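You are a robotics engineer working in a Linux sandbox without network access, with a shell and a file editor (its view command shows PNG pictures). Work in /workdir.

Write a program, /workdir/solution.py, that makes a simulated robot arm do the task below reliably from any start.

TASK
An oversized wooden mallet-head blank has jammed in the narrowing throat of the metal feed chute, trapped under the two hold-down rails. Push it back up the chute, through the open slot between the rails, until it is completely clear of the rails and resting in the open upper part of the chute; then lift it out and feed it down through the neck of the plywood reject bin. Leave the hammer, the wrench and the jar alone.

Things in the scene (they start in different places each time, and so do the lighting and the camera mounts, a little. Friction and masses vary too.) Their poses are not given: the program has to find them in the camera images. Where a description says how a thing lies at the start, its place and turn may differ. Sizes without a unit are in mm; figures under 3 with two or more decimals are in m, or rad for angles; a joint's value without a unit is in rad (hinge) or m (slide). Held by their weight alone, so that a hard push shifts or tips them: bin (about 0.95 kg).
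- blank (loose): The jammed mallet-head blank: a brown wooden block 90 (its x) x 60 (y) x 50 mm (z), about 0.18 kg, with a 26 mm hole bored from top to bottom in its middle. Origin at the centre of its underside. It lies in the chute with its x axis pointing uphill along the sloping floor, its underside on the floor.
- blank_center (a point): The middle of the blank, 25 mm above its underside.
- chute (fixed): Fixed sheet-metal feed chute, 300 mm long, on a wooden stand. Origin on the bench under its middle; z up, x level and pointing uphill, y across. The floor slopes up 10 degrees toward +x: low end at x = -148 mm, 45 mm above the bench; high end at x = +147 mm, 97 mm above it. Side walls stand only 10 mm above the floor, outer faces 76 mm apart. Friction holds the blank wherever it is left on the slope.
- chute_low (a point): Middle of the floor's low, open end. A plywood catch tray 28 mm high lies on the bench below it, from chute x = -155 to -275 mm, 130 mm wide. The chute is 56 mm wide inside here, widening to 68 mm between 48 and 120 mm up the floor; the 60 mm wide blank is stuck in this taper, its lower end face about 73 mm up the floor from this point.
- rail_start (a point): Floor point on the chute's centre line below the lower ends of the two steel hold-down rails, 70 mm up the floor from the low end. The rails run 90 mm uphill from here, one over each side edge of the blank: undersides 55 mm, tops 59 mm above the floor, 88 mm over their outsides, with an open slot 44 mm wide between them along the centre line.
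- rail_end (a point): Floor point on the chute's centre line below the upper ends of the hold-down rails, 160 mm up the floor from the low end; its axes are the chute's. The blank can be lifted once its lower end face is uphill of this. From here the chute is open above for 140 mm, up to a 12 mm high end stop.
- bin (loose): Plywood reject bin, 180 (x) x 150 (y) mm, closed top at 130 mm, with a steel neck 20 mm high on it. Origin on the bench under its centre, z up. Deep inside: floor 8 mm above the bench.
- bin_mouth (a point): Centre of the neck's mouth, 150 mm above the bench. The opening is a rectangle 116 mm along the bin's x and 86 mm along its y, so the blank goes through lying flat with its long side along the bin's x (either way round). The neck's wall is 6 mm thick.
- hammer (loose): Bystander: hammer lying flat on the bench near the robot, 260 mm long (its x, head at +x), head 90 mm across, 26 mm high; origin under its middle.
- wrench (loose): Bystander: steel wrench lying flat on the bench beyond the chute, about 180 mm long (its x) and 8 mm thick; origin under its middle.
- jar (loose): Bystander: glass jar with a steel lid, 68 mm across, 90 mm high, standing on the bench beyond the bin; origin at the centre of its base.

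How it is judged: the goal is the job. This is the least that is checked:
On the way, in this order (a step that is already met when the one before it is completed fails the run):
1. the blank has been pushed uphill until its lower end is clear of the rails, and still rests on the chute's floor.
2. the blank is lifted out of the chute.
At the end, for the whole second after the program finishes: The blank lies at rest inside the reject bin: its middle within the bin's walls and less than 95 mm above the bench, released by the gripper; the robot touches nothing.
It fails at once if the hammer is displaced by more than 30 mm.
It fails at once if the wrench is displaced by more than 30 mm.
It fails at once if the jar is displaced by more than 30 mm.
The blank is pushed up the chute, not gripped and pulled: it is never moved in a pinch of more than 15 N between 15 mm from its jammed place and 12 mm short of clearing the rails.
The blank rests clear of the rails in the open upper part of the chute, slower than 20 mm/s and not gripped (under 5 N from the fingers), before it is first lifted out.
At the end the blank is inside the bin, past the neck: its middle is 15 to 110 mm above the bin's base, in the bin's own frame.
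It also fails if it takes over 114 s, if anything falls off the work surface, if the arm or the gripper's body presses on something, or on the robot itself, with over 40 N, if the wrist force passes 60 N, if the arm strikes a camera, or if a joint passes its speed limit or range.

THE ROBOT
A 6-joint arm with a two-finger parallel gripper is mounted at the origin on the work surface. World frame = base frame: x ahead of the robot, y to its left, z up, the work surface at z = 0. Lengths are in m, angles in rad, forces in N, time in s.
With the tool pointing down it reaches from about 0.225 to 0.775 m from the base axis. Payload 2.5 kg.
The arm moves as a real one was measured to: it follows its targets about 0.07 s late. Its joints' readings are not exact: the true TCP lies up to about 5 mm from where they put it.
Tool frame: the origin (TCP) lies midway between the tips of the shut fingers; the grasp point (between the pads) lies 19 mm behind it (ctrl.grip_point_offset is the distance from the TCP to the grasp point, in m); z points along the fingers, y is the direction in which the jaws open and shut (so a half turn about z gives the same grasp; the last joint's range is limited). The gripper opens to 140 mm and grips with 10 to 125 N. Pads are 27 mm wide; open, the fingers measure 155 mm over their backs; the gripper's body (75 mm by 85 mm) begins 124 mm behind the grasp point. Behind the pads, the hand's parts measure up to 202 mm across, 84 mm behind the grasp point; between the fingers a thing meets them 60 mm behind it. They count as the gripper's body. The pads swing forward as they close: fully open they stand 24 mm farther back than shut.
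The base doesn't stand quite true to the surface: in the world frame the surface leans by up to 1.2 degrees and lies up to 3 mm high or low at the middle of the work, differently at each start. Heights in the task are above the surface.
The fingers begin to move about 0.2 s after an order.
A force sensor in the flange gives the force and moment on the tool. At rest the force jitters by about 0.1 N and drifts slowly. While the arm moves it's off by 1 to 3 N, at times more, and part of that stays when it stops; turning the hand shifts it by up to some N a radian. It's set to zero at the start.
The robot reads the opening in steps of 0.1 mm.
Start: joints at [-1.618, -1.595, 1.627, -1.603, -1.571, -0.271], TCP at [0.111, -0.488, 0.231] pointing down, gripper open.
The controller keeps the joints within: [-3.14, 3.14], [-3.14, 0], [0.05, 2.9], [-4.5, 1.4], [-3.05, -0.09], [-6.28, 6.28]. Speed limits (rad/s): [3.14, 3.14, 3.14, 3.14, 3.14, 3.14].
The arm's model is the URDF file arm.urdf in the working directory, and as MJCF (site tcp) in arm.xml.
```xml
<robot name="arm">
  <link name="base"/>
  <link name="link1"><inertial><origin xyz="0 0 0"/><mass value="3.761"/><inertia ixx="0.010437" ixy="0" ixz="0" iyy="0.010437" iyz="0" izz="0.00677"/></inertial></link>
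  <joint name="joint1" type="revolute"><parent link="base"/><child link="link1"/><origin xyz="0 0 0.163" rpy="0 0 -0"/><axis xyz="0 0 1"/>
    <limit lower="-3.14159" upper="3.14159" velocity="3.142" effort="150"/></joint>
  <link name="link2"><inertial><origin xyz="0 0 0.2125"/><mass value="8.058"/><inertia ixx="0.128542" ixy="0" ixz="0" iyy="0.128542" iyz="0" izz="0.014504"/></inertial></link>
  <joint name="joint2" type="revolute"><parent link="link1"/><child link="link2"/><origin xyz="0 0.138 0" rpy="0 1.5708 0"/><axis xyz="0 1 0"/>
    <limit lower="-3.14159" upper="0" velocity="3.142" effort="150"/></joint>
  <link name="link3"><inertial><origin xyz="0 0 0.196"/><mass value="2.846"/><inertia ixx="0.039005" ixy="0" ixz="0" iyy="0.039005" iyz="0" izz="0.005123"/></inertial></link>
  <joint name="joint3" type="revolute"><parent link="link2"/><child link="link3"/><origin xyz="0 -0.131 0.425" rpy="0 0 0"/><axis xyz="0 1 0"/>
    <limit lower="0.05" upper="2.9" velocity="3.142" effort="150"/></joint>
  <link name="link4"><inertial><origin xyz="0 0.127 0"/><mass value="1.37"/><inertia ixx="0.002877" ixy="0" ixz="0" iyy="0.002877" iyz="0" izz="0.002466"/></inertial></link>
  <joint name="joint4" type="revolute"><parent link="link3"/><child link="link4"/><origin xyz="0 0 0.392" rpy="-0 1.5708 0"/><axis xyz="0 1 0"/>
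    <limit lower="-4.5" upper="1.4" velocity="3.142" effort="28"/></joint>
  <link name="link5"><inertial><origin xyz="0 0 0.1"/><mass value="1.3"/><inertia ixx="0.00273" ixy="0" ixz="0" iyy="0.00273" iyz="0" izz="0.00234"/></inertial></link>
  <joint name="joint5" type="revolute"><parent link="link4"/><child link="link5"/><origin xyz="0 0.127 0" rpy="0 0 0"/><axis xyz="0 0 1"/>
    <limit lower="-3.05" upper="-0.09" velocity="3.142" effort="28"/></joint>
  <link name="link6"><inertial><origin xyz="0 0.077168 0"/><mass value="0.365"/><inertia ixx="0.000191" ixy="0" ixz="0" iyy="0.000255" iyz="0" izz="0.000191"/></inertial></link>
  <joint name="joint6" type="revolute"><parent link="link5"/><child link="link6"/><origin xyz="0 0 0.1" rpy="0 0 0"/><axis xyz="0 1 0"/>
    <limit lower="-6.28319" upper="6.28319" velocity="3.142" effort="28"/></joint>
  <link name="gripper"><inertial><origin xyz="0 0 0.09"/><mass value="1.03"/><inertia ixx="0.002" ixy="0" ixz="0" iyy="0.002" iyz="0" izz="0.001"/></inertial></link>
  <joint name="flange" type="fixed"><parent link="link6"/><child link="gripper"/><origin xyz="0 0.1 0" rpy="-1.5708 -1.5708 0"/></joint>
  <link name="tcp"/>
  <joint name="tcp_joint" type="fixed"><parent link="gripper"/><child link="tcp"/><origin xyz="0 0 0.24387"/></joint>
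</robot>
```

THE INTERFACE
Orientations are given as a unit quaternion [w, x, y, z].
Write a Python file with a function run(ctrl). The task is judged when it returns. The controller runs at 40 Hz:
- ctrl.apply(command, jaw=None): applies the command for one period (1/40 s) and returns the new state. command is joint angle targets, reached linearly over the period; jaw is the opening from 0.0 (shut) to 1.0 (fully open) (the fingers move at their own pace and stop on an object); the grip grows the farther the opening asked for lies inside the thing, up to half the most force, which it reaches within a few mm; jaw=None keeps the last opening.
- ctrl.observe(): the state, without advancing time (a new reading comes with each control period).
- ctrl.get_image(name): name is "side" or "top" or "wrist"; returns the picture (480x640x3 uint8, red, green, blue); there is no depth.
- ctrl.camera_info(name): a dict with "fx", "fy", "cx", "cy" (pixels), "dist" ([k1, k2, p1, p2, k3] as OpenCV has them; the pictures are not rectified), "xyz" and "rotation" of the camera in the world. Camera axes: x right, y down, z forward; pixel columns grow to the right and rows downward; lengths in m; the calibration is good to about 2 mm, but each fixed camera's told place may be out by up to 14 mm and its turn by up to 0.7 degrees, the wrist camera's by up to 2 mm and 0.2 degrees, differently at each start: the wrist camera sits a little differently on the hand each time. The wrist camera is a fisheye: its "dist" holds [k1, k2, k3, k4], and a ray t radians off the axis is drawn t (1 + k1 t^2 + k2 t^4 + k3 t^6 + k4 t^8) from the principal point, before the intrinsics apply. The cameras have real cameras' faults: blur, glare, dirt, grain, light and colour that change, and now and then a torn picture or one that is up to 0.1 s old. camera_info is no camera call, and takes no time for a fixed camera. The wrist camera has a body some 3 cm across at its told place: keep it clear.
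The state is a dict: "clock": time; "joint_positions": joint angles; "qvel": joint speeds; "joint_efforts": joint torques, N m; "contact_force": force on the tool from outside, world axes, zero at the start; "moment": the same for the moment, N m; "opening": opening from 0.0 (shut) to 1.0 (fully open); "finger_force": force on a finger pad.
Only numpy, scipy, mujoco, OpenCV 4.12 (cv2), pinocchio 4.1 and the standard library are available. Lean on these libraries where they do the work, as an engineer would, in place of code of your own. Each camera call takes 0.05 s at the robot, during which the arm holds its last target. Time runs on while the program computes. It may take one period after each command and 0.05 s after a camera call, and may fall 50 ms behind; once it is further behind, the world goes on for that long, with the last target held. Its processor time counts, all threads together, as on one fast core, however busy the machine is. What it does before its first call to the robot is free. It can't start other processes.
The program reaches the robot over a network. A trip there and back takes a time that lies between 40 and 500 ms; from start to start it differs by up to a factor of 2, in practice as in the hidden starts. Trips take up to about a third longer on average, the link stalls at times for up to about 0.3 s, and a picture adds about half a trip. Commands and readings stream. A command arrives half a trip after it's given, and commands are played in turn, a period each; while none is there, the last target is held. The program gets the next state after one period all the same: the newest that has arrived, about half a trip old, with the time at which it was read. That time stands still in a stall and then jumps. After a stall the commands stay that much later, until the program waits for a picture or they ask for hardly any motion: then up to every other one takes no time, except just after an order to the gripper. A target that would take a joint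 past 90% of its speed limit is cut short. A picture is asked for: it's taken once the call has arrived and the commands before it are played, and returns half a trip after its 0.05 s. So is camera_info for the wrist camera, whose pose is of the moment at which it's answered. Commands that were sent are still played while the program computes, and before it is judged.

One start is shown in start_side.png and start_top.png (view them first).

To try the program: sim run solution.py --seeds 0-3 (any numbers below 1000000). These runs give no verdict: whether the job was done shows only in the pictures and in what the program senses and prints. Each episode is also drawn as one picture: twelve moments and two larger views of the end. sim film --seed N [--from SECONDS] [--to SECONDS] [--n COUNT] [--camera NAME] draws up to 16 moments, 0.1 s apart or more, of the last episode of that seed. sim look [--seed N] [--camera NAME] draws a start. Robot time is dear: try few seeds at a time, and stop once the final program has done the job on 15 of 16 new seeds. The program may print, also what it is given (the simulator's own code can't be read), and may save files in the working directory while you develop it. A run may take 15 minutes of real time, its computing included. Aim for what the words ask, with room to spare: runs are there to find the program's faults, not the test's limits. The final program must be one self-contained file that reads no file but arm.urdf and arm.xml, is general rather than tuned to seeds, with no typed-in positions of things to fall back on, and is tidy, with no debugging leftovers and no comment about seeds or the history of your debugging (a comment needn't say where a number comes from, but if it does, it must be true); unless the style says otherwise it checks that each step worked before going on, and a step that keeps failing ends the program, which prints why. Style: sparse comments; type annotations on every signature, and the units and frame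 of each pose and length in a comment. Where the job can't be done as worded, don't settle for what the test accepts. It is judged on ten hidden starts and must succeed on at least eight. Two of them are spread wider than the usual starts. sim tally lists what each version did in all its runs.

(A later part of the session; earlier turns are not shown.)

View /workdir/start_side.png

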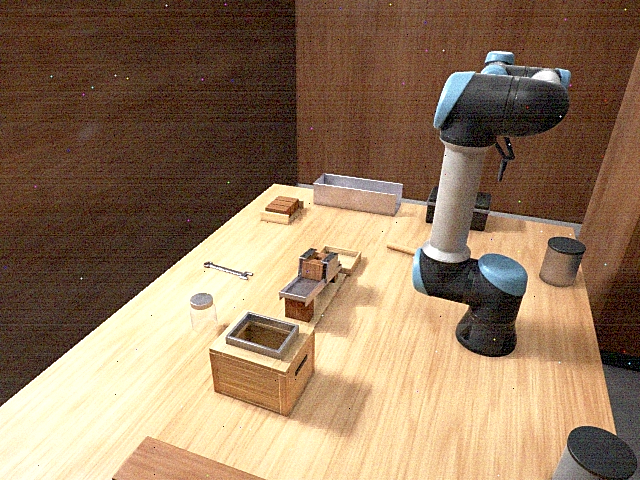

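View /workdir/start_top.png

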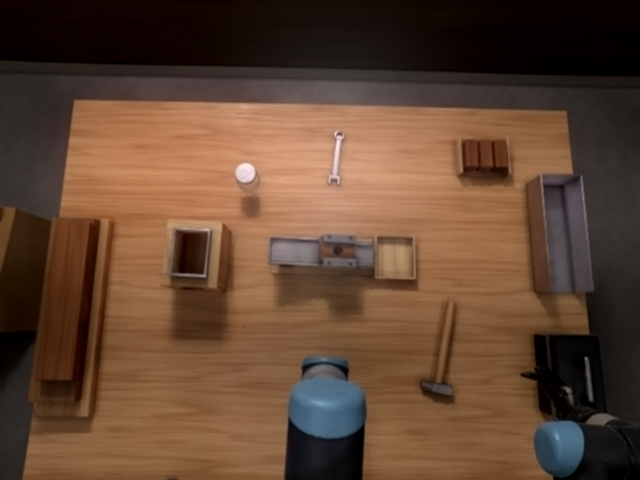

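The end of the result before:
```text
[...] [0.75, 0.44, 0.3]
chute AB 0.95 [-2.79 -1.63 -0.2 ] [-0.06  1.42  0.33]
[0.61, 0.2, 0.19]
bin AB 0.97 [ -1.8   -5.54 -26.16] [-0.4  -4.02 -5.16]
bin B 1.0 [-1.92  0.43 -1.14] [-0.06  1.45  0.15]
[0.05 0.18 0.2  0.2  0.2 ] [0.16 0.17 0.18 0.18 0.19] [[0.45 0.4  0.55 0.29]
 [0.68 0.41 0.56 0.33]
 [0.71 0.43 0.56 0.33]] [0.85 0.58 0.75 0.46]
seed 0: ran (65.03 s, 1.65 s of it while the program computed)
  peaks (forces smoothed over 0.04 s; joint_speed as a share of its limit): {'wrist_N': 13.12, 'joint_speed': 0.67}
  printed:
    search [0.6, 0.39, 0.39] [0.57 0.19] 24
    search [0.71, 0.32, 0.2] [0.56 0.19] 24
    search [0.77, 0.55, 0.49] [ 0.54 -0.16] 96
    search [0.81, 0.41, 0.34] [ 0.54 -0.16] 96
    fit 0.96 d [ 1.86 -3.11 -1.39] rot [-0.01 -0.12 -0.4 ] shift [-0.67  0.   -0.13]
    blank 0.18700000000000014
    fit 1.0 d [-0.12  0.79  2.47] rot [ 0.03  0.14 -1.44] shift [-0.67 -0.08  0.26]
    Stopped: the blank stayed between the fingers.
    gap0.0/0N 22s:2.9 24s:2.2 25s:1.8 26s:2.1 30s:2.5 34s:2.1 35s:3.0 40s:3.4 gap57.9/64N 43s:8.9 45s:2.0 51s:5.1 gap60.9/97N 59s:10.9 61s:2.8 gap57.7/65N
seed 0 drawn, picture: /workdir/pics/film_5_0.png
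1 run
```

```bash
cd /workdir; cat > show.py <<'EOF'
import pickle,glob,numpy as np,cv2,sys
np.set_printoptions(precision=2,suppress=True,linewidth=200,threshold=100000)
d=pickle.load(open(sorted(glob.glob('data/d*.pkl'))[-1],'rb'))
l=np.array(d['log']);l[:,4]*=140
for a,b in eval(sys.argv[1]): print(l[(l[:,0]>a)&(l[:,0]<b)][::8,:6])
ims=[v['image'] for v in d['views'][-2:]]+d['extra']
ims=[cv2.resize(i[100:420,160:460,::-1],None,fx=2,fy=2,interpolation=cv2.INTER_CUBIC) for i in ims]
while len(ims)%3:ims.append(ims[0]*0)
cv2.imwrite('m.png',np.vstack([np.hstack(ims[i:i+3]) for i in range(0,len(ims),3)]))
EOF
python show.py "[(25.5,31),(41,45),(51,62)]"
```

View /workdir/m.png

View /workdir/pics/film_5_0.png

```text
[[ 25.51  -3.5  -12.29  -0.5    0.     0.  ]
 [ 25.76  -3.47 -11.43   0.01   0.     0.  ]
 [ 25.94  -3.45 -11.96  -1.19   0.     0.  ]
 [ 26.08  -3.69 -11.96  -0.53   0.     0.  ]
 [ 26.35  -3.26 -12.6   -1.92   0.     0.  ]
 [ 26.55  -3.64 -12.08  -2.09   0.     0.  ]
 [ 26.75  -3.75 -12.56  -2.11   0.     0.  ]
 [ 26.92  -3.84 -12.6   -2.17   0.     0.  ]
 [ 27.13  -3.22 -12.38  -2.07   0.     0.  ]
 [ 27.33  -3.15 -11.56  -2.12   0.     0.  ]
 [ 27.53  -3.18 -11.53  -1.     0.     0.  ]
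 [ 27.75  -3.81 -12.17  -1.59   0.     0.  ]
 [ 27.96  -4.15 -12.95  -2.14   0.     0.39]
 [ 28.14  -3.46 -12.17  -2.05   0.     0.4 ]
 [ 28.35  -3.25 -12.93  -1.79   0.     0.41]
 [ 28.42  -3.67 -12.53  -1.17   0.     0.41]
 [ 28.72  -2.34 -12.2   -1.63   0.     0.42]
 [ 28.94  -3.07 -12.45  -1.03   0.     0.43]
 [ 29.15  -3.16 -13.62  -1.59   0.     0.43]
 [ 29.31  -3.48 -13.08  -1.37   0.     0.43]
 [ 29.55  -3.82 -12.59  -1.93   0.     0.44]
 [ 29.73  -3.08 -12.67  -1.67   0.     0.45]
 [ 29.94  -3.44 -12.4   -1.63   0.     0.45]
 [ 30.12  -3.24 -13.04  -1.04   0.     0.46]
 [ 30.33  -3.16 -13.1   -0.84   0.     0.47]
 [ 30.54  -2.47 -13.14  -1.05   0.     0.47]
 [ 30.73  -3.62 -12.83  -0.73   0.     0.52]
 [ 30.93  -3.72 -13.57  -0.08   0.     0.52]]
[[ 41.03  -3.8  -11.22  -0.82  95.03   0.  ]
 [ 41.23  -3.37 -12.34  -0.77  95.03   0.  ]
 [ 41.36  -3.56 -11.6   -1.77  95.03   0.  ]
 [ 41.62  -3.29 -12.3   -1.68  95.03   0.  ]
 [ 41.8   -3.7  -12.46  -0.52  95.03   0.  ]
 [ 41.99  -3.23 -11.87  -1.43  95.03   0.  ]
 [ 42.21  -2.73 -11.53  -1.83  95.03   0.  ]
 [ 42.39  -3.09 -11.96  -1.65  70.62   0.  ]
 [ 42.62  -3.07 -12.91   3.53  57.86  63.83]
 [ 42.83  -2.9  -13.28   3.56  57.86  63.83]
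 [ 43.03  -3.22 -13.04   4.06  57.86  63.83]
 [ 43.24  -3.2  -13.03   3.44  57.86  63.83]
 [ 43.43  -2.87 -12.26  -0.86  57.86  63.38]
 [ 43.63  -3.36 -12.16  -3.27  57.86  63.19]
 [ 43.82  -2.55 -11.71  -4.06  57.86  63.19]
 [ 44.02  -3.11 -12.27  -3.24  57.86  63.19]
 [ 44.23  -3.04 -11.34  -4.32  57.86  63.19]
 [ 44.4   -3.85 -11.69  -3.97  57.86  63.18]
 [ 44.6   -3.   -12.43  -2.97  57.86  63.18]
 [ 44.81  -3.1  -11.74  -3.84  57.86  63.18]]
[[ 51.02  -7.81  -6.61  -1.93  57.86  63.23]
 [ 51.24  -7.64  -5.05  -1.74  57.86  63.22]
 [ 51.48  -7.75  -5.47  -2.52  57.86  63.22]
 [ 51.66  -7.64  -5.67  -2.51  57.86  63.22]
 [ 51.83  -7.6   -5.54  -2.21  57.86  63.22]
 [ 52.08  -8.12  -5.64  -3.21  57.86  63.22]
 [ 52.26  -7.69  -6.07  -3.24  57.86  63.22]
 [ 52.46  -7.97  -6.46  -1.35  57.86  63.22]
 [ 52.65  -6.86  -5.86  -2.37  57.86  63.22]
 [ 52.83  -6.91  -6.23  -2.33  57.86  63.22]
 [ 53.06  -7.93  -5.77  -1.71  57.86  63.22]
 [ 53.26  -7.07  -6.01  -2.21  57.86  63.22]
 [ 53.47  -8.5   -5.38  -0.87  57.86  63.22]
 [ 53.66  -7.61  -5.71  -3.    57.86  63.22]
 [ 53.87  -8.    -6.45  -2.14  57.86  63.22]
 [ 54.06  -7.95  -5.82  -1.04  57.86  63.22]
 [ 54.24  -8.33  -5.66  -1.15  57.86  63.22]
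 [ 54.44  -6.62  -4.5   -1.57  57.86  63.22]
 [ 54.64  -7.8   -6.02  -1.83  57.86  63.22]
 [ 54.87  -8.29  -5.21  -1.88  57.86  63.22]
 [ 55.04  -8.24  -5.8   -2.76  57.86  63.22]
 [ 55.27  -7.94  -5.42  -2.1   57.86  63.22]
 [ 55.42  -7.69  -5.76  -1.98  57.86  63.22]
 [ 55.65  -7.99  -6.74  -1.84  57.86  63.22]
 [ 55.87  -8.06  -4.78  -2.13  57.86  63.22]
 [ 56.05  -7.8   -6.62  -0.95  57.86  63.85]
 [ 56.23  -7.21  -9.59   0.36  57.86  65.95]
 [ 57.09  -7.36  -8.39   1.34  57.86  65.85]
 [ 57.23  -6.66  -8.42   1.16  57.86  65.85]
 [ 57.44  -7.27  -8.21   1.53  57.86  65.85]
 [ 57.65  -7.9   -7.46  -2.8   60.91  96.96]
 [ 57.82  -7.96  -7.55  -2.71  60.91  96.95]
 [ 58.09  -7.89  -7.74  -2.89  60.91  96.95]
 [ 58.89  -7.99  -7.37  -2.9   60.91  96.95]
 [ 59.11  -8.52  -7.3   -2.86  60.91  96.95]
 [ 59.3   -7.56  -6.93  -4.01  60.91  96.91]
 [ 59.47  -7.6   -5.77 -11.87  60.91  96.14]
 [ 59.68  -6.51  -4.43 -12.89  60.91  96.18]
 [ 59.91  -7.09  -5.53 -12.22  60.91  96.18]
 [ 60.08  -7.32  -6.13 -12.59  60.91  96.2 ]
 [ 60.3   -8.04  -4.89 -11.87  60.91  96.19]
 [ 60.51  -7.58  -5.83 -11.71  60.91  96.19]
 [ 60.7   -7.85  -6.01 -12.44  60.91  96.19]
 [ 60.87  -6.53  -5.69 -12.23  60.91  96.19]
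 [ 61.11  -8.25  -5.88 -12.03  60.91  96.2 ]
 [ 61.31  -7.54  -5.04 -11.96  60.91  96.19]
 [ 61.46  -8.53  -5.75 -12.97  60.91  96.17]
 [ 61.71  -7.2   -5.69 -12.95  60.91  96.19]
 [ 61.83  -7.38  -5.39 -12.71  60.91  96.19]]
```

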